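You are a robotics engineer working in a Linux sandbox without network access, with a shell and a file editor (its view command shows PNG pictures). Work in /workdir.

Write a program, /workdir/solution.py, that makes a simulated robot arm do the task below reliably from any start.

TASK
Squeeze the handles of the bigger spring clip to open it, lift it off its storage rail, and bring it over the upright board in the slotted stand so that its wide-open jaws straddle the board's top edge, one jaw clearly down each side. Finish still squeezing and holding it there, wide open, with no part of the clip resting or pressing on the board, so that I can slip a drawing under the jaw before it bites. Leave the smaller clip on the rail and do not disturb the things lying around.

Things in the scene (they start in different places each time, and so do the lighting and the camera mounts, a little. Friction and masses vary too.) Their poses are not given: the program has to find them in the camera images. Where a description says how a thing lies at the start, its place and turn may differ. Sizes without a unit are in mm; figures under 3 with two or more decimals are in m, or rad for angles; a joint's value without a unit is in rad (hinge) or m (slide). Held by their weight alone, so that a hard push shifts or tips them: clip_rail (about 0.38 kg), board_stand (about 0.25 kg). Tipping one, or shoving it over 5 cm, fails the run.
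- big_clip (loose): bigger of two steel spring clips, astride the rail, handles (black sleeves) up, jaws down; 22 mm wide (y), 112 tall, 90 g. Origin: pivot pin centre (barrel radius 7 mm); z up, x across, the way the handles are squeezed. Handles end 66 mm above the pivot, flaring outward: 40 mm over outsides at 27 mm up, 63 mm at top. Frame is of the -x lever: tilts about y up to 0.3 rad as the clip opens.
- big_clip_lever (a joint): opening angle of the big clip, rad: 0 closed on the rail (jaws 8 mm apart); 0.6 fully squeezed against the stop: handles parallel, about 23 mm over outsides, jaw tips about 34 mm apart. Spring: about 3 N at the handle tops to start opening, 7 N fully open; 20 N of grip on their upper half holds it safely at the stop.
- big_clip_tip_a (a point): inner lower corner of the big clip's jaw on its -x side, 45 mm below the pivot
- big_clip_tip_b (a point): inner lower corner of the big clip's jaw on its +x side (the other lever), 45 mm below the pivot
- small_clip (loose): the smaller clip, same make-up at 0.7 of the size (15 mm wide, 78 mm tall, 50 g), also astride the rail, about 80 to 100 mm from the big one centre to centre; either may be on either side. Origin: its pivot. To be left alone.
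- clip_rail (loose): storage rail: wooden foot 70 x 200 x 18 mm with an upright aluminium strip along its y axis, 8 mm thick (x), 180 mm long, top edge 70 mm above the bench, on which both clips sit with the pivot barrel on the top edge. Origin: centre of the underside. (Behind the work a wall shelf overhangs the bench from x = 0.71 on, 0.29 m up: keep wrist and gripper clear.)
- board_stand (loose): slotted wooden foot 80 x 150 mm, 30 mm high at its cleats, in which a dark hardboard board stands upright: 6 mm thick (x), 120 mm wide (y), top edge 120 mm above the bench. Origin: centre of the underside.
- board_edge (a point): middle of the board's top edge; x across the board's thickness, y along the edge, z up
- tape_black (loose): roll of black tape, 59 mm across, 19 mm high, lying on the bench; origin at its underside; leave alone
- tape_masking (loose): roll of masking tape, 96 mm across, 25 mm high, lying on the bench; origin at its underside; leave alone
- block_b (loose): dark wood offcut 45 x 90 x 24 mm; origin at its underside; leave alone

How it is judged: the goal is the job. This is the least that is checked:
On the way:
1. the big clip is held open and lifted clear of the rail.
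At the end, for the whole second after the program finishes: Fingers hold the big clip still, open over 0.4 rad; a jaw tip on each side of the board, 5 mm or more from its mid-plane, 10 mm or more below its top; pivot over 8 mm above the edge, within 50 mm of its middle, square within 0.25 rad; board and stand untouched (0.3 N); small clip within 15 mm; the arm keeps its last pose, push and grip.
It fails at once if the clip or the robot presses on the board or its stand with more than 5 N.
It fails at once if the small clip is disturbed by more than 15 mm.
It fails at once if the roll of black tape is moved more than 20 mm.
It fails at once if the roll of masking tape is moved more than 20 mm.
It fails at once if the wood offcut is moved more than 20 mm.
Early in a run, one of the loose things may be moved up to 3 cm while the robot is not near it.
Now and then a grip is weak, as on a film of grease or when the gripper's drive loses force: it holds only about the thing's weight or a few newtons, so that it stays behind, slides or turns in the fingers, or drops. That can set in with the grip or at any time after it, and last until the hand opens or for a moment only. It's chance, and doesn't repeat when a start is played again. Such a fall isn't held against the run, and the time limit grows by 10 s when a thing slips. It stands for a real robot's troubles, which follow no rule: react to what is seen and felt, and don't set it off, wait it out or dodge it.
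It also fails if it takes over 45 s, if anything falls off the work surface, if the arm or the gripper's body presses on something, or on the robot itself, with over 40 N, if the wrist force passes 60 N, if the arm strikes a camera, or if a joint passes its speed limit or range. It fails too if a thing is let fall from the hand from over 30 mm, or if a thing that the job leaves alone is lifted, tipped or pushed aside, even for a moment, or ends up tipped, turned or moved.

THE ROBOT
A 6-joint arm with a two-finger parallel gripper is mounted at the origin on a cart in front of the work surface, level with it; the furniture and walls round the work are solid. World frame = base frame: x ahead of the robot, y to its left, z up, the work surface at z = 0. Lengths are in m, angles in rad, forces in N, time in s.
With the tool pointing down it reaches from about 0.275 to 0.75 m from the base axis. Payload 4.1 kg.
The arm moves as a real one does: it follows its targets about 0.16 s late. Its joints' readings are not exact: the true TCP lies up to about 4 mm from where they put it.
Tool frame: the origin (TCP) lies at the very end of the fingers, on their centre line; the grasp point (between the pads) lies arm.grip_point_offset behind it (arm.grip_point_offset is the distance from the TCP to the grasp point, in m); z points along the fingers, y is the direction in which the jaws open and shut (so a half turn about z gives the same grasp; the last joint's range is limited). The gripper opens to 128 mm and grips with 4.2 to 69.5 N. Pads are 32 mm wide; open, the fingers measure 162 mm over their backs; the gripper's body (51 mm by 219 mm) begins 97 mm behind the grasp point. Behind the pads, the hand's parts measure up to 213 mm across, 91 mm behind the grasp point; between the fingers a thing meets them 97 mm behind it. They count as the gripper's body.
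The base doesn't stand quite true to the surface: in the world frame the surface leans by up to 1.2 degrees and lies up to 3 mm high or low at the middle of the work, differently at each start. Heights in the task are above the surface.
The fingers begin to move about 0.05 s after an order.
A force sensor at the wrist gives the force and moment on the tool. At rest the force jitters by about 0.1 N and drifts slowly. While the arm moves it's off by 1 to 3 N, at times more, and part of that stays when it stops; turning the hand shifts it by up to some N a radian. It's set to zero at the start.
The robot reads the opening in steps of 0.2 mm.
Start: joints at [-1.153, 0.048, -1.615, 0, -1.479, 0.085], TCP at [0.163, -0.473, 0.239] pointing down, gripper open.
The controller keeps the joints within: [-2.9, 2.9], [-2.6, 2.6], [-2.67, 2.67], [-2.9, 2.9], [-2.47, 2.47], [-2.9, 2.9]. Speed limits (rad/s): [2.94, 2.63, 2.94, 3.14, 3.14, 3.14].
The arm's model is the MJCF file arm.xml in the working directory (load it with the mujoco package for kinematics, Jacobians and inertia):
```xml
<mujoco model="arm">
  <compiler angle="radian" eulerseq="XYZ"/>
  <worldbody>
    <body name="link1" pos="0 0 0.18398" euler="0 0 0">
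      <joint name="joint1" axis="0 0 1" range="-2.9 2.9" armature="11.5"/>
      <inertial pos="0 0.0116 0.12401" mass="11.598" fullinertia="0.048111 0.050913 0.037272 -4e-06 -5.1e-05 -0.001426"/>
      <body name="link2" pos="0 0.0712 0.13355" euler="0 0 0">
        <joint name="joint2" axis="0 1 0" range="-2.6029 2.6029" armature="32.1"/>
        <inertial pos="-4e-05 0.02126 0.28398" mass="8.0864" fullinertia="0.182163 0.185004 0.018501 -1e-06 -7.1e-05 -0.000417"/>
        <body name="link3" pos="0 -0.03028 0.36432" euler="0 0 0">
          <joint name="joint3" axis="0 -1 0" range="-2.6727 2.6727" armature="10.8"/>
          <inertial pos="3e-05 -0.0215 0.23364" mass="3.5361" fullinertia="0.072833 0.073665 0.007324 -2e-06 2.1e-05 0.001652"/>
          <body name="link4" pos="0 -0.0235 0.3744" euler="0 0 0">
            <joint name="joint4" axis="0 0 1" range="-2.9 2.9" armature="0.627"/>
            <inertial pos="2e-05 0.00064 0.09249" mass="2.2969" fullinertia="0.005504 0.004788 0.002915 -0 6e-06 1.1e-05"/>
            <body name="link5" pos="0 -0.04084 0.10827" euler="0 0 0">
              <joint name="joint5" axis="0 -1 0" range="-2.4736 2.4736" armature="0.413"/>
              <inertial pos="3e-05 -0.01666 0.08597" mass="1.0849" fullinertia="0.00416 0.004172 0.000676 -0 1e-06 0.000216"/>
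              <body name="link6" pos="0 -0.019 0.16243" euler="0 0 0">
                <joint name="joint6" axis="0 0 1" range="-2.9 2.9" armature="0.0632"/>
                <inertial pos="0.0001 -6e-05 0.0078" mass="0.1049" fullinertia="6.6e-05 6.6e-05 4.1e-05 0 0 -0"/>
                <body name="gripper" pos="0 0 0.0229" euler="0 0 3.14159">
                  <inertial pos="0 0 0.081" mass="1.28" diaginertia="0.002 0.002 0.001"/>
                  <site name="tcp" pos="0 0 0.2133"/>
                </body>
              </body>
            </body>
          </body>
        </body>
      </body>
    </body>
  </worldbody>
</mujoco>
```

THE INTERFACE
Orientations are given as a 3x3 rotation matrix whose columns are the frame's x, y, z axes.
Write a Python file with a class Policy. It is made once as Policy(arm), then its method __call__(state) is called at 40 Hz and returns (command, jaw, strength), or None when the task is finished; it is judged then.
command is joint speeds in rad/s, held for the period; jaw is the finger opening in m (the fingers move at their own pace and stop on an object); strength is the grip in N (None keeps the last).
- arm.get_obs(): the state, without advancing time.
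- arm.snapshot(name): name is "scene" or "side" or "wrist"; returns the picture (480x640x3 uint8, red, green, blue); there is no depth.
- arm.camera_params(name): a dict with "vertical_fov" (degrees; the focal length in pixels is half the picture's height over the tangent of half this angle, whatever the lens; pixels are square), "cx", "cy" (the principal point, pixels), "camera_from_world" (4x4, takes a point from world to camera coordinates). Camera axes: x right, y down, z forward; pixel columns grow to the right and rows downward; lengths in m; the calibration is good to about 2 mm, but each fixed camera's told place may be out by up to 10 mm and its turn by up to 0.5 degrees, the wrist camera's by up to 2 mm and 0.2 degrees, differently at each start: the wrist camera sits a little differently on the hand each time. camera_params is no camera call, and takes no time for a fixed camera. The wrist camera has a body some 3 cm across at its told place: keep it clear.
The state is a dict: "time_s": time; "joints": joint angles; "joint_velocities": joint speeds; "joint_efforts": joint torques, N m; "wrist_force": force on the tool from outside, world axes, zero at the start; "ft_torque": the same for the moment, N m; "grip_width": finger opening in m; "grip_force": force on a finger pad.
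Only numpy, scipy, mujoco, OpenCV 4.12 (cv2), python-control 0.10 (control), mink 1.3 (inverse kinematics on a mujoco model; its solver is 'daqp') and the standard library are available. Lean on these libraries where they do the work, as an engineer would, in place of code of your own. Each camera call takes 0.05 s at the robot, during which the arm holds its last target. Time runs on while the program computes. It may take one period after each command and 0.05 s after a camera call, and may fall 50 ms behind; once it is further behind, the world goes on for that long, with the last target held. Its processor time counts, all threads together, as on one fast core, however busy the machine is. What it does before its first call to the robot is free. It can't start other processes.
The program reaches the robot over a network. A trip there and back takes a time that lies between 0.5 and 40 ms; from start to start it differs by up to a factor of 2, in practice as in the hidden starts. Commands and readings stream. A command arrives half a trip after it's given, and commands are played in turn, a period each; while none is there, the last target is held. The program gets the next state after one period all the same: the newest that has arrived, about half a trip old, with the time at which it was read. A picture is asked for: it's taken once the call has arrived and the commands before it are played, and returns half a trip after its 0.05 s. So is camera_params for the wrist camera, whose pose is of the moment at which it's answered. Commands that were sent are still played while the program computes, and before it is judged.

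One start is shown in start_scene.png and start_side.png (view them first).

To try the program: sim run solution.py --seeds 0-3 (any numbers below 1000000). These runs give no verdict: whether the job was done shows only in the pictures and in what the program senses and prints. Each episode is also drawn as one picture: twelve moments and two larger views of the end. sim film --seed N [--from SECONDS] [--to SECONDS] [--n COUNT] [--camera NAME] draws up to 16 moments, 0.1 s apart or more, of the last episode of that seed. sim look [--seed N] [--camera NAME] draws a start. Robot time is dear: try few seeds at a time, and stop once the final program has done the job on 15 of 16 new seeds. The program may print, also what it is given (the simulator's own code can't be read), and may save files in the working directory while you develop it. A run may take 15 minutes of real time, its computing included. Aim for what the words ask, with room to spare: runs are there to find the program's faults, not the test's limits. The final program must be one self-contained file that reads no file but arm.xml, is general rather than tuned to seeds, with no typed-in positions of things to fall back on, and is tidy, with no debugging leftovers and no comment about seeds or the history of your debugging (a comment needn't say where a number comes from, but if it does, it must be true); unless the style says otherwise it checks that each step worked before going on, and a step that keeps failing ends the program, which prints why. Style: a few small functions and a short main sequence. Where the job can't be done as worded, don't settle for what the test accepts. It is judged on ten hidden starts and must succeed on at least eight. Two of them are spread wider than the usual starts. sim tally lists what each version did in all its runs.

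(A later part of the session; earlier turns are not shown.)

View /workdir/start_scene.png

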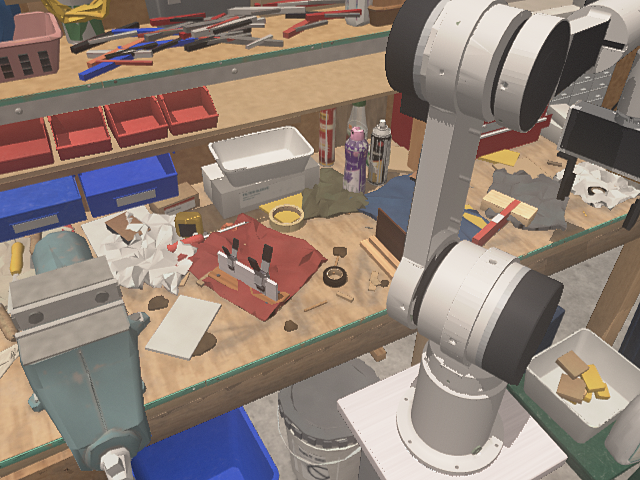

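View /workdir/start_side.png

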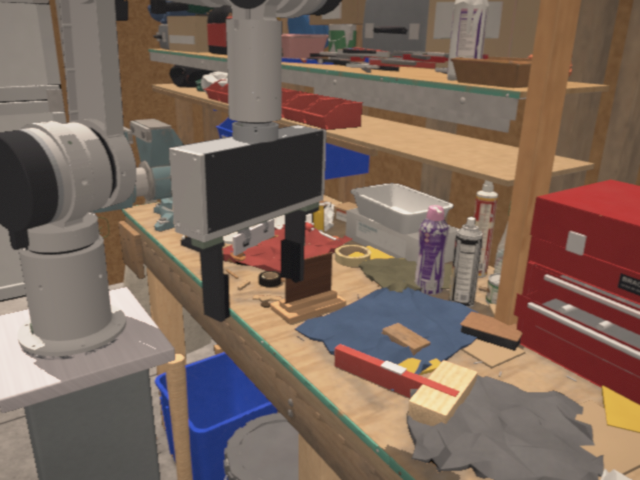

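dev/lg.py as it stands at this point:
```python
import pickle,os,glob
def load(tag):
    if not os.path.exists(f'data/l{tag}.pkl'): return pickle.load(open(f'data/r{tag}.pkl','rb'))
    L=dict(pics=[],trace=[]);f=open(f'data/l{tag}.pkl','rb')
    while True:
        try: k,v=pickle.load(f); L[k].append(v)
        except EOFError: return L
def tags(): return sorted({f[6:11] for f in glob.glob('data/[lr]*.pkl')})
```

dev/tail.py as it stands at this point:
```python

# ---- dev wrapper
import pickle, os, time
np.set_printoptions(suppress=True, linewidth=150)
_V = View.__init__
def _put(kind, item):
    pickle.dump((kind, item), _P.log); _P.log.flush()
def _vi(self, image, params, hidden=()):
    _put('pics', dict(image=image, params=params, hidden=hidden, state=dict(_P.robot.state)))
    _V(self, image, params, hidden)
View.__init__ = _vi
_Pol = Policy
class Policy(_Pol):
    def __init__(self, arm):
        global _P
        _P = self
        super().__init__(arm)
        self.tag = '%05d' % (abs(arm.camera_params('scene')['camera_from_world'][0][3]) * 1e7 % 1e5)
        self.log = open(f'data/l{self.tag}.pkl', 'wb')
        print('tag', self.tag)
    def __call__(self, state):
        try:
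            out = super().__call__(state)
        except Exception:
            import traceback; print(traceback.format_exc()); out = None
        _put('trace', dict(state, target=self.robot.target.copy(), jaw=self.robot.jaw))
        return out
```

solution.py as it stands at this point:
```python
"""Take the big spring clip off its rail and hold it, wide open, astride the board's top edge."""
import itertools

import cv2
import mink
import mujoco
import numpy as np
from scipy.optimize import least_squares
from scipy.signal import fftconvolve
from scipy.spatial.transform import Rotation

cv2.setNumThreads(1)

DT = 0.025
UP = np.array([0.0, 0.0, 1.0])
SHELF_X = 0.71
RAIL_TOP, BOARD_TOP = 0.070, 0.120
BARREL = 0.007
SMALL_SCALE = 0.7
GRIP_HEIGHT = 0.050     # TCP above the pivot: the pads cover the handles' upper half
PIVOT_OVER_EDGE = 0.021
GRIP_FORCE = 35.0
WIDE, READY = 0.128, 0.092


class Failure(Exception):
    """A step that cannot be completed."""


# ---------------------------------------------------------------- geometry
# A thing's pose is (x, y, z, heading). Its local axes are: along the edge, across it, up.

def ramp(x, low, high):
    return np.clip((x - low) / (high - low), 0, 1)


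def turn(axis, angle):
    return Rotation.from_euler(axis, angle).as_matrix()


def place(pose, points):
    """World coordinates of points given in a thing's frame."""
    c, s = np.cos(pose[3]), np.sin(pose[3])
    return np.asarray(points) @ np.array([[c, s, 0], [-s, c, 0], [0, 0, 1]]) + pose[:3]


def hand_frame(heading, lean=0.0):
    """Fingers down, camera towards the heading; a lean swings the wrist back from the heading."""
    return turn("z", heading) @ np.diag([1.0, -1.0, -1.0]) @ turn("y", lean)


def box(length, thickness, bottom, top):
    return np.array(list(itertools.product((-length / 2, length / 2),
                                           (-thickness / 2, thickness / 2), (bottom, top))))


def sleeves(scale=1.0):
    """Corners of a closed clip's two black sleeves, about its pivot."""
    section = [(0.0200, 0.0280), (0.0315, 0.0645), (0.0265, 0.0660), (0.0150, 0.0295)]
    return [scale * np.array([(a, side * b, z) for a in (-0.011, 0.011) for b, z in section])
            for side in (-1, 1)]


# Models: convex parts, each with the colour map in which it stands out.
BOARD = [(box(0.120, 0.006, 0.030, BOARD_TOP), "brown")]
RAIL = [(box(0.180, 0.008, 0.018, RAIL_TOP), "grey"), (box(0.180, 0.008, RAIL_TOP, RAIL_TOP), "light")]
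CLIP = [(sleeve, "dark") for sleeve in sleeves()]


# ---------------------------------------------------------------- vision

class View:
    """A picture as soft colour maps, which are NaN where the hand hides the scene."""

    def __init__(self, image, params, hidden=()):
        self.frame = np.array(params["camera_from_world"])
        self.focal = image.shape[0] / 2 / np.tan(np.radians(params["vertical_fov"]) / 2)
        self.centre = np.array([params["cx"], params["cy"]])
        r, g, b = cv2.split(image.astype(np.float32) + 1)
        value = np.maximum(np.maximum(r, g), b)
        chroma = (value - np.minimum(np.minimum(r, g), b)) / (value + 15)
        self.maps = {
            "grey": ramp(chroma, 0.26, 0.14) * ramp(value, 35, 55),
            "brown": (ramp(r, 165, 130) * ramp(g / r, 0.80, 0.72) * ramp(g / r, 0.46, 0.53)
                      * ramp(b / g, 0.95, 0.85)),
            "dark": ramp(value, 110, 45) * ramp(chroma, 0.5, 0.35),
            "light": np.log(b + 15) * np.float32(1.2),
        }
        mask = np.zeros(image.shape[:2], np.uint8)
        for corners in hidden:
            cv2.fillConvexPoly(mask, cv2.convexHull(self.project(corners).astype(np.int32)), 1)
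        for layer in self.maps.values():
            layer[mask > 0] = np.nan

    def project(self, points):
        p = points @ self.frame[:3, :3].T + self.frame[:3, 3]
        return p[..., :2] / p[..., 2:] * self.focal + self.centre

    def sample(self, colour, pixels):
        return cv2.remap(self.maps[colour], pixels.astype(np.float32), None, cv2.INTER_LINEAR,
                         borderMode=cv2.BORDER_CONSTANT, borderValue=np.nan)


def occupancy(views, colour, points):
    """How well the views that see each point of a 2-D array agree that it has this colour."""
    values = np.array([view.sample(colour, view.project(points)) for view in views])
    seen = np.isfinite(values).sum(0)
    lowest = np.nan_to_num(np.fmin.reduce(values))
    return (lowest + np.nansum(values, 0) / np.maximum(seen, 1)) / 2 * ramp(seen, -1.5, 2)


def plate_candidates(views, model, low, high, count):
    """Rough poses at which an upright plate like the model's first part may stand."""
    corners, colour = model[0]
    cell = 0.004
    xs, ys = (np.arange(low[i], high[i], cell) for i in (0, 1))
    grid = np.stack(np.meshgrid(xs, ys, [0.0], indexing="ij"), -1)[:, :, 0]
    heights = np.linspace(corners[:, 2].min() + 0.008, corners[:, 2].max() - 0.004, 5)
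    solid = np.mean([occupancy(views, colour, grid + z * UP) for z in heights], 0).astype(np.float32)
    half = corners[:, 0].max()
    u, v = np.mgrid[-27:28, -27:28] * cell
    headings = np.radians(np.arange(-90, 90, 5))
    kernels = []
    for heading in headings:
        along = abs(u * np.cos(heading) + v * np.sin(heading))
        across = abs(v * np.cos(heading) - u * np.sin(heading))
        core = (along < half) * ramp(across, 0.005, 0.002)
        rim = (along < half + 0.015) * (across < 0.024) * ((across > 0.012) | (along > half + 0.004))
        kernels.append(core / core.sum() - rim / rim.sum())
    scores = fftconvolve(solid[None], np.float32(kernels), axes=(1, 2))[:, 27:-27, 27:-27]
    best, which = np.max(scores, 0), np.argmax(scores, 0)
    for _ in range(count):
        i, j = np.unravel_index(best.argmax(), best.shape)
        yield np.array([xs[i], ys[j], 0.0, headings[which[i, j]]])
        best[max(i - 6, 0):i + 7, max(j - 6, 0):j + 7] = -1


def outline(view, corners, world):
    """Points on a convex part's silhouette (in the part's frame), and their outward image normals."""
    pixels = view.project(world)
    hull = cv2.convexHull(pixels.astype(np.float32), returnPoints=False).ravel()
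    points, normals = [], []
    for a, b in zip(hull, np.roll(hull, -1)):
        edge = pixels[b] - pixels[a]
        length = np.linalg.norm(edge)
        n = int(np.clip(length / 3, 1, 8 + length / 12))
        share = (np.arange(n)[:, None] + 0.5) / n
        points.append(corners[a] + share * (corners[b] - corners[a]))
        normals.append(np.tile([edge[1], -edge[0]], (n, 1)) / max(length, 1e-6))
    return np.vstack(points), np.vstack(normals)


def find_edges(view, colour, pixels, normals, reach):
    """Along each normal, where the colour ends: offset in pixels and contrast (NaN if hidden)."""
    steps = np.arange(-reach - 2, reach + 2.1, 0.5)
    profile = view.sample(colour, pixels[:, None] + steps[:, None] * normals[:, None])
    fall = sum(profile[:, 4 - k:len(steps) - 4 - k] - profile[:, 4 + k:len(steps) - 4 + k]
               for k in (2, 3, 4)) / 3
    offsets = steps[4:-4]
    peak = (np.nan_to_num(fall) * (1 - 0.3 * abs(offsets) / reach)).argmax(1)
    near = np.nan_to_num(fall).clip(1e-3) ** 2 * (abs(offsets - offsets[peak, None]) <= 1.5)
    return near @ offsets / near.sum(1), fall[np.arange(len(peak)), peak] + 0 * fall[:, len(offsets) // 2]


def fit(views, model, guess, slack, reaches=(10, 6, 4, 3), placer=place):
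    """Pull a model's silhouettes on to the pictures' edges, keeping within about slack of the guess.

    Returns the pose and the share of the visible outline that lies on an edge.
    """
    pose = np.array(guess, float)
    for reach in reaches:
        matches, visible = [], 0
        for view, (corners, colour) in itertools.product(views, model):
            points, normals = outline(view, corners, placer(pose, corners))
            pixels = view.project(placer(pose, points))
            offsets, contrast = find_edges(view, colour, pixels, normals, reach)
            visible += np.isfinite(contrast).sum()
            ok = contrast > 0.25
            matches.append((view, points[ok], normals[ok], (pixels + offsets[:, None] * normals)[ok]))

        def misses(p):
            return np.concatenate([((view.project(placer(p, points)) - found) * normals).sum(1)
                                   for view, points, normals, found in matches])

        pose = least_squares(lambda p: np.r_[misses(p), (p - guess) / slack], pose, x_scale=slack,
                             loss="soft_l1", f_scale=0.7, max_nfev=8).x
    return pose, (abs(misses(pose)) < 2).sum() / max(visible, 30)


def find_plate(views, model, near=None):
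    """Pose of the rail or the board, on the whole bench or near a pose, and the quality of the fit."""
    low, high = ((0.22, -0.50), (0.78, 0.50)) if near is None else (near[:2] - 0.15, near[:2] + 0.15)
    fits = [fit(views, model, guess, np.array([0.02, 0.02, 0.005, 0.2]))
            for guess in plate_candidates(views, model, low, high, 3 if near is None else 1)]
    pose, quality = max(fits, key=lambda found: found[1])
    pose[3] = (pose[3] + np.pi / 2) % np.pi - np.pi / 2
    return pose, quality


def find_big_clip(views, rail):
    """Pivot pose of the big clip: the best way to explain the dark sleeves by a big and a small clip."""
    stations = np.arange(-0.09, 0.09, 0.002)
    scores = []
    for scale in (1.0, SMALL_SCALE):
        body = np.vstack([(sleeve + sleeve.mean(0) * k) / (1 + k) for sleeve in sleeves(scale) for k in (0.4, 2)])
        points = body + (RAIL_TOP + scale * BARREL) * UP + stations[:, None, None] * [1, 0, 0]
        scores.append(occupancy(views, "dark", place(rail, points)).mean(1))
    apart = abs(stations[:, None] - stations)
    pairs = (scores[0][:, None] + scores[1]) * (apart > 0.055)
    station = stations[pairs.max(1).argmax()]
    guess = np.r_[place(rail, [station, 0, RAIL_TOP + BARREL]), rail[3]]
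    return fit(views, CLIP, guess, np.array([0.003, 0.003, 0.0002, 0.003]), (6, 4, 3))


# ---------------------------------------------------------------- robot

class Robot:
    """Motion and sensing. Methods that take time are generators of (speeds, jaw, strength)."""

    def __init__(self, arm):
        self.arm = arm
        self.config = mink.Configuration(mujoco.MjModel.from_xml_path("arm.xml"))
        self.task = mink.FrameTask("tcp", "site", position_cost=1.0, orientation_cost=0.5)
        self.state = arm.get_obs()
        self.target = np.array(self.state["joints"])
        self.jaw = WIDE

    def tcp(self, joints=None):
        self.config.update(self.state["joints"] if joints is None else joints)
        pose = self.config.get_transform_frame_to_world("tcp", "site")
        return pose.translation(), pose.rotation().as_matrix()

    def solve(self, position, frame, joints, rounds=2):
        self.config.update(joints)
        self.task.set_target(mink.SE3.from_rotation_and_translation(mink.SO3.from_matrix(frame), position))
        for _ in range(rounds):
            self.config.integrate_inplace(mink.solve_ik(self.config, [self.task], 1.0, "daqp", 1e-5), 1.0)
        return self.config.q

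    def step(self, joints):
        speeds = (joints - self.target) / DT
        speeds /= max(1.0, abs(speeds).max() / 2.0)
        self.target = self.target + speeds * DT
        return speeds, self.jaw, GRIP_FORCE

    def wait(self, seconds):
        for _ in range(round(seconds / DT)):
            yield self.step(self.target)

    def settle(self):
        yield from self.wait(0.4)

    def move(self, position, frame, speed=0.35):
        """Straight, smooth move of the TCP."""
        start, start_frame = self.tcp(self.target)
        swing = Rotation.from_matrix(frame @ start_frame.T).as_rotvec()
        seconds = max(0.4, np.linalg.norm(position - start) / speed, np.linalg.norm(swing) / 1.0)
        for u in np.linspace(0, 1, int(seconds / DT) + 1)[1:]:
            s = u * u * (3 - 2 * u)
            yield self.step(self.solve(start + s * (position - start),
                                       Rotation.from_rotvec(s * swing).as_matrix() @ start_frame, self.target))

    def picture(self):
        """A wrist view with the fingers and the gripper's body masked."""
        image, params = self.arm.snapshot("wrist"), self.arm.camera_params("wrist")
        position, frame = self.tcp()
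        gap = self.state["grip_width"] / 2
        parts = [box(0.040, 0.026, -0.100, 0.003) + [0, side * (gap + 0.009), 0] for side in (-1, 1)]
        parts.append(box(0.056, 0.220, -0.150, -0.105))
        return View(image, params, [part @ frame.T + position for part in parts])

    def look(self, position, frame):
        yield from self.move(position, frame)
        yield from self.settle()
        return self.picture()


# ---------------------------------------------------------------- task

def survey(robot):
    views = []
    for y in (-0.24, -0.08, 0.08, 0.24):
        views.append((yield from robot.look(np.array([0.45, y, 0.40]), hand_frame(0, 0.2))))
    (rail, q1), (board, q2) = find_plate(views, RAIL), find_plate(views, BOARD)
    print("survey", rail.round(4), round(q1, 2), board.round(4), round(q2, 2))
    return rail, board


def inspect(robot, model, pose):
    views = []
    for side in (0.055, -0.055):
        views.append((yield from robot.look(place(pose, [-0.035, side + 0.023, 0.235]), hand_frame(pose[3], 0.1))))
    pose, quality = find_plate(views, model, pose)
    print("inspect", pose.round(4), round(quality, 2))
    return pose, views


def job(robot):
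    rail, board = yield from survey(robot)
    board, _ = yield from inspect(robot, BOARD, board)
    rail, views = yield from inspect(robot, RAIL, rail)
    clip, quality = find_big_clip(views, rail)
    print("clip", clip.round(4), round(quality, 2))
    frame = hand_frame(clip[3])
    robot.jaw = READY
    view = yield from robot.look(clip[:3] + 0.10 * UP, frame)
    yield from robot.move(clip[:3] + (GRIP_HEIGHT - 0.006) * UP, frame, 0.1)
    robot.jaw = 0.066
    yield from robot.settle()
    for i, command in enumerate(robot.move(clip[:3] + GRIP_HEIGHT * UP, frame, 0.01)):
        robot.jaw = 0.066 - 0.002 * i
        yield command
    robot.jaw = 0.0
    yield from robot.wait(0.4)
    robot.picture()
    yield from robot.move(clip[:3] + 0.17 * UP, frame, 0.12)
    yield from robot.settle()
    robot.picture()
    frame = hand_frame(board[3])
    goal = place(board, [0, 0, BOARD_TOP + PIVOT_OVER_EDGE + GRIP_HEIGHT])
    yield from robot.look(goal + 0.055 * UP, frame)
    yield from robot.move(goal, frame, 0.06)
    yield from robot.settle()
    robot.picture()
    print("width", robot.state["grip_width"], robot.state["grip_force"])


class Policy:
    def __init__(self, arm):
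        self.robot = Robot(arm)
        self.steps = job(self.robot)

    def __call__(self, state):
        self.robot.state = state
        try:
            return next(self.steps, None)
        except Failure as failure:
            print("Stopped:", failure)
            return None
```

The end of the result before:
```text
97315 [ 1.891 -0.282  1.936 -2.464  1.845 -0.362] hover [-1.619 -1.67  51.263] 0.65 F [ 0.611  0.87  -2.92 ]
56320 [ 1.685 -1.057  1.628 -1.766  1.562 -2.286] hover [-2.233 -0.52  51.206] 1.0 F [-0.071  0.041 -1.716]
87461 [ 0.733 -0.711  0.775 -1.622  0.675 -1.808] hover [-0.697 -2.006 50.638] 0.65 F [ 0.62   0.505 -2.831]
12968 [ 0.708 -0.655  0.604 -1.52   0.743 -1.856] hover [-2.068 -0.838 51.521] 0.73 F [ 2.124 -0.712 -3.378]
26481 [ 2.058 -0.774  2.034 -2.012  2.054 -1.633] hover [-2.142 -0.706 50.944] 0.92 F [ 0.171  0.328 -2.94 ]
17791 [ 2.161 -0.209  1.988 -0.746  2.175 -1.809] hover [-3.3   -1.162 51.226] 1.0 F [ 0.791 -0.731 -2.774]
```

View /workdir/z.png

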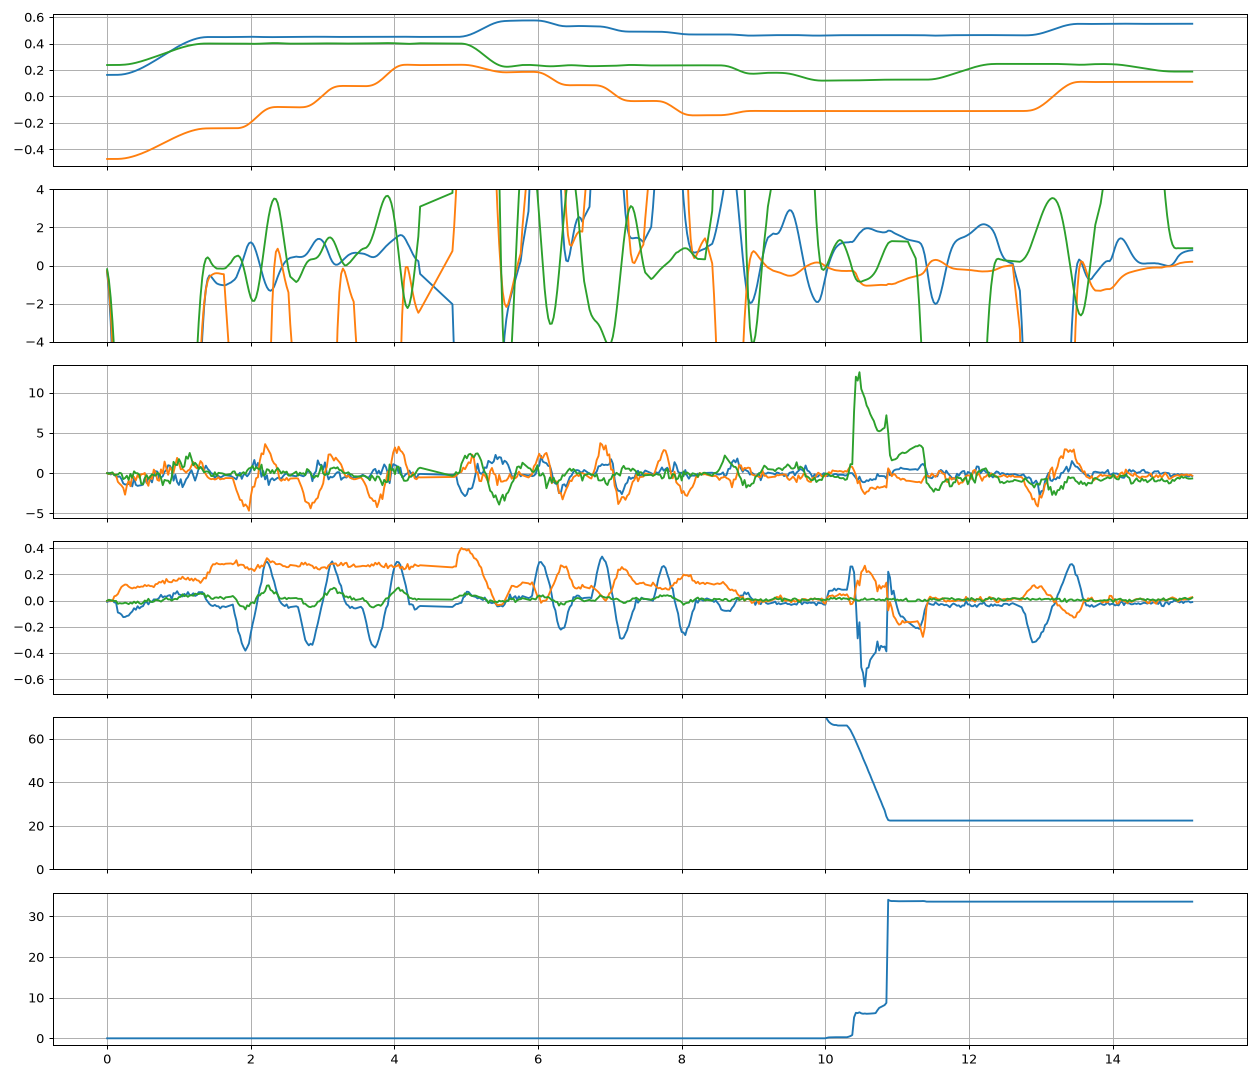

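```bash
cd /workdir; cp solution.py dev/v1.py; python - <<'E'
s=open('solution.py').read()
head=s[:s.index("# ---------------------------------------------------------------- robot")]
head=head.replace("import least_squares","import differential_evolution, least_squares")
a=head.index("DT = 0.025"); b=head.index("# ---------------------------------------------------------------- geometry")
head=head[:a]+'''DT = 0.025
UP = np.array([0.0, 0.0, 1.0])
SHELF_X = 0.71
SEARCH_AREA = (0.33, -0.48), (0.76, 0.48)
RAIL_TOP, BOARD_TOP = 0.070, 0.120
BARREL = 0.007
SMALL_SCALE = 0.7
GRIP_HEIGHT = 0.060             # grasp point above the pivot: on the handles' upper half
CARRY_HEIGHT = 0.200            # pivot above the bench: the jaws pass well over board and small clip
PIVOT_OVER_EDGE = 0.021         # jaws about 20 mm down the board, barrel 14 mm clear of it
GRIP_FORCE = 35.0
WIDE, READY = 0.128, 0.092      # finger openings for looking and for going round the handles
SQUEEZED = 0.018, 0.026         # finger openings at which the clip is held against its stop
GOOD_FIT = 0.6


class Failure(Exception):
    """A step that cannot be completed."""


class Slip(Exception):
    """The clip is no longer held as it should be."""


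'''+head[b:]
head=head.replace('''def box(length''','''def rigid(position, frame):
    return mink.SE3.from_rotation_and_translation(mink.SO3.from_matrix(frame), np.asarray(position, float))


def box(length''') if False else head
head=head.replace('''CLIP = [(sleeve, "dark") for sleeve in sleeves()]
''','''CLIP = [(sleeve, "dark") for sleeve in sleeves()]

# Edges of the squeezed clip's black parts as the wrist camera sees them: a point about the pivot,
# then the picture direction in which it gets lighter. Sleeve tops, sleeve bottoms, jaw tips.
HELD_EDGES = np.array([(along, side * across, z, side * inward, down) for side in (-1, 1)
                       for along, across, z, inward, down in [
    (-0.0105, 0.0070, 0.0715, 0, 1), (-0.0105, 0.0080, 0.0715, 0, 1), (-0.0070, 0.0040, 0.070, 1, 0),
    (0.0105, 0.0070, 0.0310, 0, -1), (0.0105, 0.0080, 0.0310, 0, -1), (0.0075, 0.0050, 0.031, 1, 0),
    (0.0090, 0.0185, -0.043, 0, -1), (0.0090, 0.0195, -0.043, 0, -1), (0.0050, 0.0160, -0.043, 1, 0),
    (0.0030, 0.0160, -0.043, 1, 0)]])

# Corners, in the tool frame, of the gripper's body and of the wrist camera.
HAND = np.vstack([box(0.056, 0.220, -0.215, -0.105), box(0.04, 0.04, -0.213, -0.173) + [0.081, 0.023, 0]])
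''')
head=head.replace('''def box(length''','''def shelf_overlap(position, frame):
    """How far the hand, with a margin, would reach past the shelf's front edge."""
    return (HAND @ frame[0]).max() + position[0] + 0.012 - SHELF_X


def box(length''')
head=head.replace('''            "light": np.log(b + 15) * np.float32(1.2),
''','''            "white": np.log(b + 15) * np.float32(1.2),
            "light": np.log(value + 10),
''').replace('RAIL_TOP, RAIL_TOP), "light")','RAIL_TOP, RAIL_TOP), "white")')
a=head.index("def plate_candidates"); b=head.index("def outline")
head=head[:a]+'''def plate_candidates(views, model, low, high, count):
    """Rough poses at which a free-standing upright plate like the model's first part may stand."""
    corners, colour = model[0]
    cell, radius = 0.004, 27
    xs, ys = (np.arange(low[i], high[i], cell) for i in (0, 1))
    grid = np.stack(np.meshgrid(xs, ys, [0.0], indexing="ij"), -1)[:, :, 0]
    heights = np.linspace(corners[:, 2].min() + 0.008, corners[:, 2].max() - 0.004, 5)
    solid = np.mean([occupancy(views, colour, grid + z * UP) for z in heights], 0).astype(np.float32)
    half = corners[:, 0].max()
    u, v = np.mgrid[-radius:radius + 1, -radius:radius + 1] * cell
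    headings = np.radians(np.arange(-90, 90, 5))
    kernels = []
    for heading in headings:
        along = abs(u * np.cos(heading) + v * np.sin(heading))
        across = abs(v * np.cos(heading) - u * np.sin(heading))
        core = (along < half) * ramp(across, 0.005, 0.002)
        flanks = (along < half) * (across > 0.012) * (across < 0.024)
        ends = (along > half + 0.004) * (along < half + 0.018) * (across < 0.005)
        kernels.append(core / core.sum() - flanks / flanks.sum() - 0.4 * ends / ends.sum())
    scores = fftconvolve(solid[None], np.float32(kernels), axes=(1, 2))[:, radius:-radius, radius:-radius]
    best, which = scores.max(0), scores.argmax(0)
    for _ in range(count):
        i, j = np.unravel_index(best.argmax(), best.shape)
        yield np.array([xs[i], ys[j], 0.0, headings[which[i, j]]])
        best[max(i - 6, 0):i + 7, max(j - 6, 0):j + 7] = -1


'''+head[b:]
head=head.replace("reaches=(10, 6, 4, 3), placer=place)","reaches=(10, 6, 4, 3))").replace("placer(","place(")
head=head.replace("    pose = np.array(guess, float)\n","    pose, slack = np.array(guess, float), np.array(slack)\n")
a=head.index("def find_plate")
head=head[:a]+'''def find_plate(views, model, near=None):
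    """Pose of the rail or the board, on the whole bench or near a pose, and the quality of the fit."""
    low, high = SEARCH_AREA if near is None else (near[:2] - 0.15, near[:2] + 0.15)
    fits = [fit(views, model, guess, (0.02, 0.02, 0.005, 0.2))
            for guess in plate_candidates(views, model, low, high, 4 if near is None else 2)]
    pose, quality = max(fits, key=lambda found: found[1] * ramp(abs(found[0][2]), 0.04, 0.02))
    pose[3] = (pose[3] + np.pi / 2) % np.pi - np.pi / 2
    return pose, quality


def find_upright_clip(views, support, top):
    """Pivot pose of the big clip on an edge, and the quality of the fit.

    The dark sleeves are matched against both sizes, so that the small clip is not taken for it.
    """
    stations = np.arange(-0.09, 0.09, 0.002)
    scores = []
    for scale in (1.0, SMALL_SCALE):
        core = np.vstack([(sleeve + k * sleeve.mean(0)) / (1 + k) for sleeve in sleeves(scale) for k in (0.4, 2)])
        points = core + (top + scale * BARREL) * UP + stations[:, None, None] * [1, 0, 0]
        scores.append(occupancy(views, "dark", place(support, points)).mean(1))
    pairs = scores[0][:, None] + scores[1] * (abs(stations[:, None] - stations) > 0.055)
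    guess = np.r_[place(support, [stations[pairs.max(1).argmax()], 0, top + BARREL]), support[3]]
    return fit(views, CLIP, guess, (0.003, 0.003, 0.0002, 0.003), (6, 4, 3))


def displaced(slips):
    """Pivot positions and frames of a clip after slips: rows of (along, across, up, pitch, roll)."""
    frames = Rotation.from_euler("yx", slips[..., 3:]).as_matrix()
    return slips[..., :3] + GRIP_HEIGHT * (UP - frames[..., 2]), frames


def find_held_clip(view, pivot, frame, expected, spread):
    """How the squeezed clip is displaced from where it was gripped, and the quality of the match."""
    spread = np.array(spread)

    def match(slips):
        shifts, frames = displaced(slips)
        points = HELD_EDGES[:, :3] @ frames.transpose(0, 2, 1) + shifts[:, None]
        pixels, normals = view.project(points @ frame.T + pivot), HELD_EDGES[:, 3:]
        return np.mean([ramp(np.nan_to_num(view.sample("light", pixels + k * normals)
                                           - view.sample("light", pixels - k * normals)), 0, 0.7)
                        for k in (1.5, 3)], (0, 2))

    best = differential_evolution(lambda x: 0.04 * (((x.T - expected) / spread) ** 2).sum(1) - match(x.T),
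                                  list(zip(expected - spread, expected + spread)), "randtobest1bin", x0=expected,
                                  popsize=40, maxiter=35, recombination=0.9, tol=0, seed=0, polish=False,
                                  vectorized=True, updating="deferred").x
    return best, match(best[None])[0]


'''
tail='''# ---------------------------------------------------------------- robot

class Robot:
    """Motion and sensing. Methods that take time are generators of (speeds, jaw, strength)."""

    def __init__(self, arm):
        self.arm = arm
        self.config = mink.Configuration(mujoco.MjModel.from_xml_path("arm.xml"))
        self.task = mink.FrameTask("tcp", "site", position_cost=1.0, orientation_cost=0.5)
        self.state = arm.get_obs()
        self.target = np.array(self.state["joints"])
        self.jaw = WIDE
        self.holding = False
        self.camera_shift = 0.0

    def tcp(self, joints=None):
        self.config.update(self.state["joints"] if joints is None else joints)
        pose = self.config.get_transform_frame_to_world("tcp", "site")
        return pose.translation(), pose.rotation().as_matrix()

    def solve(self, position, frame, joints, rounds=2):
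        self.config.update(joints)
        self.task.set_target(mink.SE3.from_rotation_and_translation(mink.SO3.from_matrix(frame), position))
        for _ in range(rounds):
            self.config.integrate_inplace(mink.solve_ik(self.config, [self.task], 1.0, "daqp", 1e-5), 1.0)
        return self.config.q

    def squeezed(self):
        return SQUEEZED[0] < self.state["grip_width"] < SQUEEZED[1]

    def step(self, joints):
        if self.holding and not self.squeezed():
            raise Slip(f"the finger opening went to {self.state['grip_width'] * 1000:.0f} mm")
        speeds = (joints - self.target) / DT
        speeds /= max(1.0, abs(speeds).max() / 2.0)
        self.target = self.target + speeds * DT
        return speeds, self.jaw, GRIP_FORCE

    def wait(self, seconds):
        for _ in range(round(seconds / DT)):
            yield self.step(self.target)

    def settle(self, still=0.0003):
        """Wait until the TCP moves by less than this much in a tenth of a second."""
        yield from self.wait(0.25)
        for _ in range(7):
            before = self.tcp()[0]
            yield from self.wait(0.1)
            if np.linalg.norm(self.tcp()[0] - before) < still:
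                break

    def move(self, position, frame, speed=0.35, force_limit=25.0):
        """Straight, smooth move of the TCP, which backs off and fails if the hand meets something."""
        if shelf_overlap(position, frame) > 0.005:
            raise Failure("the hand would come too near the shelf")
        start, start_frame = self.tcp(self.target)
        start_force = np.array(self.state["wrist_force"])
        swing = Rotation.from_matrix(frame @ start_frame.T).as_rotvec()
        seconds = max(0.4, np.linalg.norm(position - start) / speed, np.linalg.norm(swing) / 1.0)
        path = [self.target]
        for u in np.linspace(0, 1, int(seconds / DT) + 1)[1:]:
            s = u * u * (3 - 2 * u)
            yield self.step(self.solve(start + s * (position - start),
                                       Rotation.from_rotvec(s * swing).as_matrix() @ start_frame, self.target))
            path.append(self.target)
            if np.linalg.norm(self.state["wrist_force"] - start_force) > force_limit:
                for joints in path[::-3][:10]:
                    yield self.step(joints)
                raise Failure("the hand met something in its way")
        if np.linalg.norm(self.tcp(self.target)[0] - position) > 0.003:
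            raise Failure("the place is out of reach")

    def picture(self):
        """A wrist view in which the hand, and the clip if it is held, are masked."""
        image, params = self.arm.snapshot("wrist"), dict(self.arm.camera_params("wrist"))
        params["camera_from_world"] = np.array(params["camera_from_world"])
        params["camera_from_world"][0, 3] += self.camera_shift
        position, frame = self.tcp()
        gap = self.state["grip_width"] / 2
        parts = [box(0.040, 0.026, -0.100, 0.003) + [0, side * (gap + 0.009), 0] for side in (-1, 1)]
        parts.append(box(0.056, 0.220, -0.215, -0.150))
        if self.holding:
            parts.append(box(0.036, 0.064, 0.0, 0.110))
        return View(image, params, [part @ frame.T + position for part in parts])

    def look(self, position, frame, speed=0.35, still=0.0003):
        yield from self.move(position, frame, speed)
        yield from self.settle(still)
        return self.picture()

    def centre_camera(self, views):
        """Correct the camera's sideways place by the open fingertips, which all these views show."""
        position, frame = self.tcp()
        tips = np.array([(x, side * self.state["grip_width"] / 2, 0) for side in (-1, 1) for x in (0.012, 0.008)])
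        points, last = tips @ frame.T + position, views[-1]
        inward = -np.sign(tips[:, 1:2]) * [1.0, 0.0]
        brightest = View(np.max([view.image for view in views], 0), last.params)
        offsets, contrast = find_edges(brightest, "dark", last.project(points), inward, 14)
        if contrast.min() > 0.3:
            depth = points.mean(0) @ last.frame[2, :3] + last.frame[2, 3]
            self.camera_shift += np.mean(offsets * inward[:, 0]) * depth / last.focal


# ---------------------------------------------------------------- task

class Grip:
    """Where the clip is in the hand: as it was gripped, and how it has been seen to move since."""

    def __init__(self, robot, clip):
        position, frame = robot.tcp()
        self.pivot, self.frame = frame.T @ (clip[:3] - position), frame.T @ turn("z", clip[3])
        self.slip = np.zeros(5)
        self.measure(robot, robot.picture(), (0.006, 0.005, 0.0001, 0.06, 0.15))

    def measure(self, robot, view, spread=(0.001, 0.001, 0.024, 0.3, 0.08)):
        position, frame = robot.tcp()
        slip, quality = find_held_clip(View(view.image, view.params), position + frame @ self.pivot,
                                       frame @ self.frame, self.slip, spread)
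        print("  held", (slip * [1e3, 1e3, 1e3, 1, 1]).round(2), round(quality, 2), round(robot.state["grip_width"], 4)) #DBG
        if quality < 0.45:
            raise Slip("the clip is not seen hanging open between the fingers")
        self.slip = slip

    def hand_pose(self, pivot, heading):
        """TCP position and frame that put the clip upright with its pivot here."""
        shift, tilt = displaced(self.slip)
        frame = turn("z", heading) @ (self.frame @ tilt).T
        return pivot - frame @ (self.pivot + self.frame @ shift), frame


def survey(robot):
    """Rough poses of rail and board, from a row of views high over the bench."""
    stops = [-0.24, -0.08, 0.08, 0.24]
    for _ in range(2):
        views = []
        for y in stops:
            views.append((yield from robot.look(np.array([0.46, y, 0.41]), hand_frame(0, 0.22), still=0.01)))
        robot.centre_camera(views)
        (rail, rail_fit), (board, board_fit) = find_plate(views, RAIL), find_plate(views, BOARD)
        print("survey", rail.round(4), round(rail_fit, 2), board.round(4), round(board_fit, 2), round(robot.camera_shift, 4)) #DBG
        if min(rail_fit, board_fit) > 0.4:
            return rail, board
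        stops = [0.33, 0.11, -0.11, -0.33]
    raise Failure("the rail and the board were not both found")


def inspect(robot, model, pose):
    """Exact pose of the rail or the board from two near views, and those views."""
    for _ in range(3):
        frame, views = hand_frame(pose[3], 0.1), []
        stations = [place(pose, [-0.045, 0.023 - np.sign(pose[1]) * side, 0.26]) for side in (0.085, -0.025)]
        for station in sorted(stations, key=lambda p: np.linalg.norm(p - robot.tcp()[0])):
            station[0] -= max(0, shelf_overlap(station, frame))
            views.append((yield from robot.look(station, frame, 0.2 if robot.holding else 0.35)))
        found, quality = find_plate(views, model, pose)
        print("inspect", found.round(4), round(quality, 2), round(robot.state["time_s"], 1)) #DBG
        if quality > (0.75 if model is BOARD else GOOD_FIT) and abs(found[2]) < 0.02:
            return found, views
        if quality > 0.35:
            pose = np.r_[found[:2], 0, found[3]]
    raise Failure(f"no clear view of the {'board' if model is BOARD else 'rail'}")


def grasp_pose(robot, pivot, heading, lean):
    frame = hand_frame(heading, lean)
    return pivot + GRIP_HEIGHT * UP + robot.arm.grip_point_offset * frame[:, 2], frame


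def choose_lean(robot, *places):
    """The least lean of the hand that keeps it off the shelf at all these poses."""
    for lean in np.arange(0, 0.61, 0.05):
        if all(shelf_overlap(*grasp_pose(robot, pose[:3], pose[3], lean)) < -0.004 for pose in places):
            return lean
    raise Failure("the work is too far under the shelf")


def handle_rise(width):
    """How far the handles' tops have risen above their closed height at this finger opening."""
    return np.sqrt(0.073 ** 2 - (min(width, 0.063) / 2) ** 2) - np.sqrt(0.073 ** 2 - 0.0315 ** 2)


def squeeze(robot, position, frame):
    """Close on the handles, rising with their tops so that the clip is not pressed down."""
    for width in np.arange(0.072, 0.017, -0.0013):
        robot.jaw = width
        rise = handle_rise(width - 0.007)
        yield robot.step(robot.solve(position + rise * UP, frame, robot.target))
    robot.jaw = 0.0
    yield from robot.settle()


def pick(robot, clip, board):
    """Squeeze the upright clip wide open and lift it clear."""
    lean = choose_lean(robot, clip, board)
    position, frame = grasp_pose(robot, clip[:3], clip[3], lean)
    robot.jaw = READY
    view = yield from robot.look(position + 0.045 * UP, frame, 0.25)
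    clip, quality = fit([view], CLIP, clip, (0.003, 0.003, 0.00005, 0.002), (8, 4, 3))
    print("hover", clip.round(4), round(quality, 2), lean) #DBG
    if quality < 0.45:
        raise Slip("the clip is not where it was seen")
    position, frame = grasp_pose(robot, clip[:3] - handle_rise(0.022) * UP, clip[3], lean)
    yield from robot.move(position, frame, 0.08, force_limit=10)
    yield from robot.wait(0.1)
    yield from squeeze(robot, position, frame)
    robot.holding = True
    yield from robot.wait(DT)
    return Grip(robot, clip)


def present(robot, grip, board):
    """Carry the clip over the board and lower it astride the edge, checking both by eye at each stop."""
    position, frame = robot.tcp(robot.target)
    yield from robot.move(position + (CARRY_HEIGHT + GRIP_HEIGHT - position[2]) * UP - 0.01 * UP, frame, 0.12)
    heights = [CARRY_HEIGHT - BOARD_TOP, 0.040] + [PIVOT_OVER_EDGE] * 4

    def goal(height):
        return grip.hand_pose(place(board, [-0.008, 0, BOARD_TOP + height]), board[3])

    for height in heights:
        view = yield from robot.look(*goal(height), 0.22 if height > 0.05 else 0.05)
        grip.measure(robot, view)
        seen, quality = fit([view], BOARD, board, (0.003, 0.003, 0.00005, 0.01))
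        print("  board", ((seen - board) * [1e3, 1e3, 1e3, 1]).round(2), round(quality, 2), ((goal(height)[0] - robot.tcp()[0]) * 1e3).round(1), round(robot.state["time_s"], 1)) #DBG
        if quality > GOOD_FIT and np.linalg.norm(seen[:2] - board[:2]) < 0.006:
            board[:] = seen
        elif height > 0.05:
            board[:], _ = yield from inspect(robot, BOARD, board)
            yield from robot.move(*goal(height), 0.15)
            continue
        error = turn("z", -board[3]) @ (goal(height)[0] - robot.tcp()[0])
        if height == PIVOT_OVER_EDGE and (abs(error) < [0.015, 0.003, 0.004]).all():
            yield from robot.wait(0.1)
            return
        if height > 0.05 and abs(error[1]) > 0.004:
            yield from robot.move(*goal(height), 0.05)
    raise Failure("the clip does not stay in place over the board")


def job(robot):
    rail, board = yield from survey(robot)
    board, _ = yield from inspect(robot, BOARD, board)
    rail, views = yield from inspect(robot, RAIL, rail)
    clip, quality = find_upright_clip(views, rail, RAIL_TOP)
    print("clip", clip.round(4), round(quality, 2)) #DBG
    try:
        grip = yield from pick(robot, clip, board)
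        yield from present(robot, grip, board)
        print("Done: the clip is held wide open astride the board.")
    except Slip as slip:
        print("SLIP", slip, robot.state["time_s"])
        robot.holding = False
        for _ in range(4):
            yield from robot.wait(0.5)
            robot.picture()


'''
tail+=s[s.index("class Policy"):]
head=head.replace('''        self.frame = np.array(params["camera_from_world"])''','''        self.image, self.params = image, params
        self.frame = np.array(params["camera_from_world"])''')
open('solution.py','w').write(head+tail)
t=open('dev/tail.py').read().replace("    _put('pics'","    if len(hidden): _put('pics'")
open('dev/tail.py','w').write(t)
E
cat > dev/t7.py <<'E'
import sys,time; sys.path[:0]=['.','dev']
from solution import *
from lg import *
np.set_printoptions(suppress=True,precision=3,linewidth=200)
for tag in tags():
    L=load(tag)['pics'][:4]
    if len(L)<4: continue
    def body(p):
        h=list(p['hidden']); 
        if np.linalg.norm(h[2][0]-h[2][1])<.05:
            z=(h[2][1]-h[2][0])/.045; h[2]=h[2]-z*np.array([.065,.045]*4)[:,None]
        return h
    V=[View(p['image'],p['params'],body(p)) for p in L]
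    print(tag)
    for M in (RAIL,BOARD):
        print('   ',*[ '%s %.2f |'%fit(V,M,g,(0.02, 0.02, 0.005, 0.2)) for g in plate_candidates(V,M,*SEARCH_AREA,4)])
cv2.imwrite('z.png',np.nan_to_num(V[0].maps['light'],nan=0)*40)
E
python dev/t7.py
```

```text
00846
    [ 0.33  -0.48   0.    -1.571] 0.00 | [ 0.33  -0.452  0.    -1.571] 0.00 | [ 0.33  -0.424  0.    -1.571] 0.00 | [ 0.33  -0.396  0.    -1.571] 0.00 |
    [ 0.33  -0.48   0.    -1.571] 0.00 | [ 0.33  -0.452  0.    -1.571] 0.00 | [ 0.33  -0.424  0.    -1.571] 0.00 | [ 0.33  -0.396  0.    -1.571] 0.00 |
12968
    [ 0.33  -0.48   0.    -1.571] 0.00 | [ 0.33  -0.452  0.    -1.571] 0.00 | [ 0.33  -0.424  0.    -1.571] 0.00 | [ 0.33  -0.396  0.    -1.571] 0.00 |
    [ 0.33  -0.48   0.    -1.571] 0.00 | [ 0.33  -0.452  0.    -1.571] 0.00 | [ 0.33  -0.424  0.    -1.571] 0.00 | [ 0.33  -0.396  0.    -1.571] 0.00 |
17791
    [ 0.33  -0.48   0.    -1.571] 0.00 | [ 0.33  -0.452  0.    -1.571] 0.00 | [ 0.33  -0.424  0.    -1.571] 0.00 | [ 0.33  -0.396  0.    -1.571] 0.00 |
    [ 0.33  -0.48   0.    -1.571] 0.00 | [ 0.33  -0.452  0.    -1.571] 0.00 | [ 0.33  -0.424  0.    -1.571] 0.00 | [ 0.33  -0.396  0.    -1.571] 0.00 |
26481
    [ 0.33  -0.48   0.    -1.571] 0.00 | [ 0.33  -0.452  0.    -1.571] 0.00 | [ 0.33  -0.424  0.    -1.571] 0.00 | [ 0.33  -0.396  0.    -1.571] 0.00 |
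    [ 0.33  -0.48   0.    -1.571] 0.00 | [ 0.33  -0.452  0.    -1.571] 0.00 | [ 0.33  -0.424  0.    -1.571] 0.00 | [ 0.33  -0.396  0.    -1.571] 0.00 |
44379
    [ 0.33  -0.48   0.    -1.571] 0.00 | [ 0.33  -0.452  0.    -1.571] 0.00 | [ 0.33  -0.424  0.    -1.571] 0.00 | [ 0.33  -0.396  0.    -1.571] 0.00 |
    [ 0.33  -0.48   0.    -1.571] 0.00 | [ 0.33  -0.452  0.    -1.571] 0.00 | [ 0.33  -0.424  0.    -1.571] 0.00 | [ 0.33  -0.396  0.    -1.571] 0.00 |
52135
    [ 0.33  -0.48   0.    -1.571] 0.00 | [ 0.33  -0.452  0.    -1.571] 0.00 | [ 0.33  -0.424  0.    -1.571] 0.00 | [ 0.33  -0.396  0.    -1.571] 0.00 |
    [ 0.33  -0.48   0.    -1.571] 0.00 | [ 0.33  -0.452  0.    -1.571] 0.00 | [ 0.33  -0.424  0.    -1.571] 0.00 | [ 0.33  -0.396  0.    -1.571] 0.00 |
56320
    [ 0.33  -0.48   0.    -1.571] 0.00 | [ 0.33  -0.452  0.    -1.571] 0.00 | [ 0.33  -0.424  0.    -1.571] 0.00 | [ 0.33  -0.396  0.    -1.571] 0.00 |
    [ 0.33  -0.48   0.    -1.571] 0.00 | [ 0.33  -0.452  0.    -1.571] 0.00 | [ 0.33  -0.424  0.    -1.571] 0.00 | [ 0.33  -0.396  0.    -1.571] 0.00 |
79213
    [ 0.33  -0.48   0.    -1.571] 0.00 | [ 0.33  -0.452  0.    -1.571] 0.00 | [ 0.33  -0.424  0.    -1.571] 0.00 | [ 0.33  -0.396  0.    -1.571] 0.00 |
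    [ 0.33  -0.48   0.    -1.571] 0.00 | [ 0.33  -0.452  0.    -1.571] 0.00 | [ 0.33  -0.424  0.    -1.571] 0.00 | [ 0.33  -0.396  0.    -1.571] 0.00 |
87461
    [ 0.33  -0.48   0.    -1.571] 0.00 | [ 0.33  -0.452  0.    -1.571] 0.00 | [ 0.33  -0.424  0.    -1.571] 0.00 | [ 0.33  -0.396  0.    -1.571] 0.00 |
    [ 0.33  -0.48   0.    -1.571] 0.00 | [ 0.33  -0.452  0.    -1.571] 0.00 | [ 0.33  -0.424  0.    -1.571] 0.00 | [ 0.33  -0.396  0.    -1.571] 0.00 |
87836
    [ 0.33  -0.48   0.    -1.571] 0.00 | [ 0.33  -0.452  0.    -1.571] 0.00 | [ 0.33  -0.424  0.    -1.571] 0.00 | [ 0.33  -0.396  0.    -1.571] 0.00 |
    [ 0.33  -0.48   0.    -1.571] 0.00 | [ 0.33  -0.452  0.    -1.571] 0.00 | [ 0.33  -0.424  0.    -1.571] 0.00 | [ 0.33  -0.396  0.    -1.571] 0.00 |
95757
    [ 0.33  -0.48   0.    -1.571] 0.00 | [ 0.33  -0.452  0.    -1.571] 0.00 | [ 0.33  -0.424  0.    -1.571] 0.00 | [ 0.33  -0.396  0.    -1.571] 0.00 |
    [ 0.33  -0.48   0.    -1.571] 0.00 | [ 0.33  -0.452  0.    -1.571] 0.00 | [ 0.33  -0.424  0.    -1.571] 0.00 | [ 0.33  -0.396  0.    -1.571] 0.00 |
97315
    [ 0.33  -0.48   0.    -1.571] 0.00 | [ 0.33  -0.452  0.    -1.571] 0.00 | [ 0.33  -0.424  0.    -1.571] 0.00 | [ 0.33  -0.396  0.    -1.571] 0.00 |
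    [ 0.33  -0.48   0.    -1.571] 0.00 | [ 0.33  -0.452  0.    -1.571] 0.00 | [ 0.33  -0.424  0.    -1.571] 0.00 | [ 0.33  -0.396  0.    -1.571] 0.00 |
[ WARN:0@10.476] global loadsave.cpp:1063 imwrite_ Unsupported depth image for selected encoder is fallbacked to CV_8U.
```

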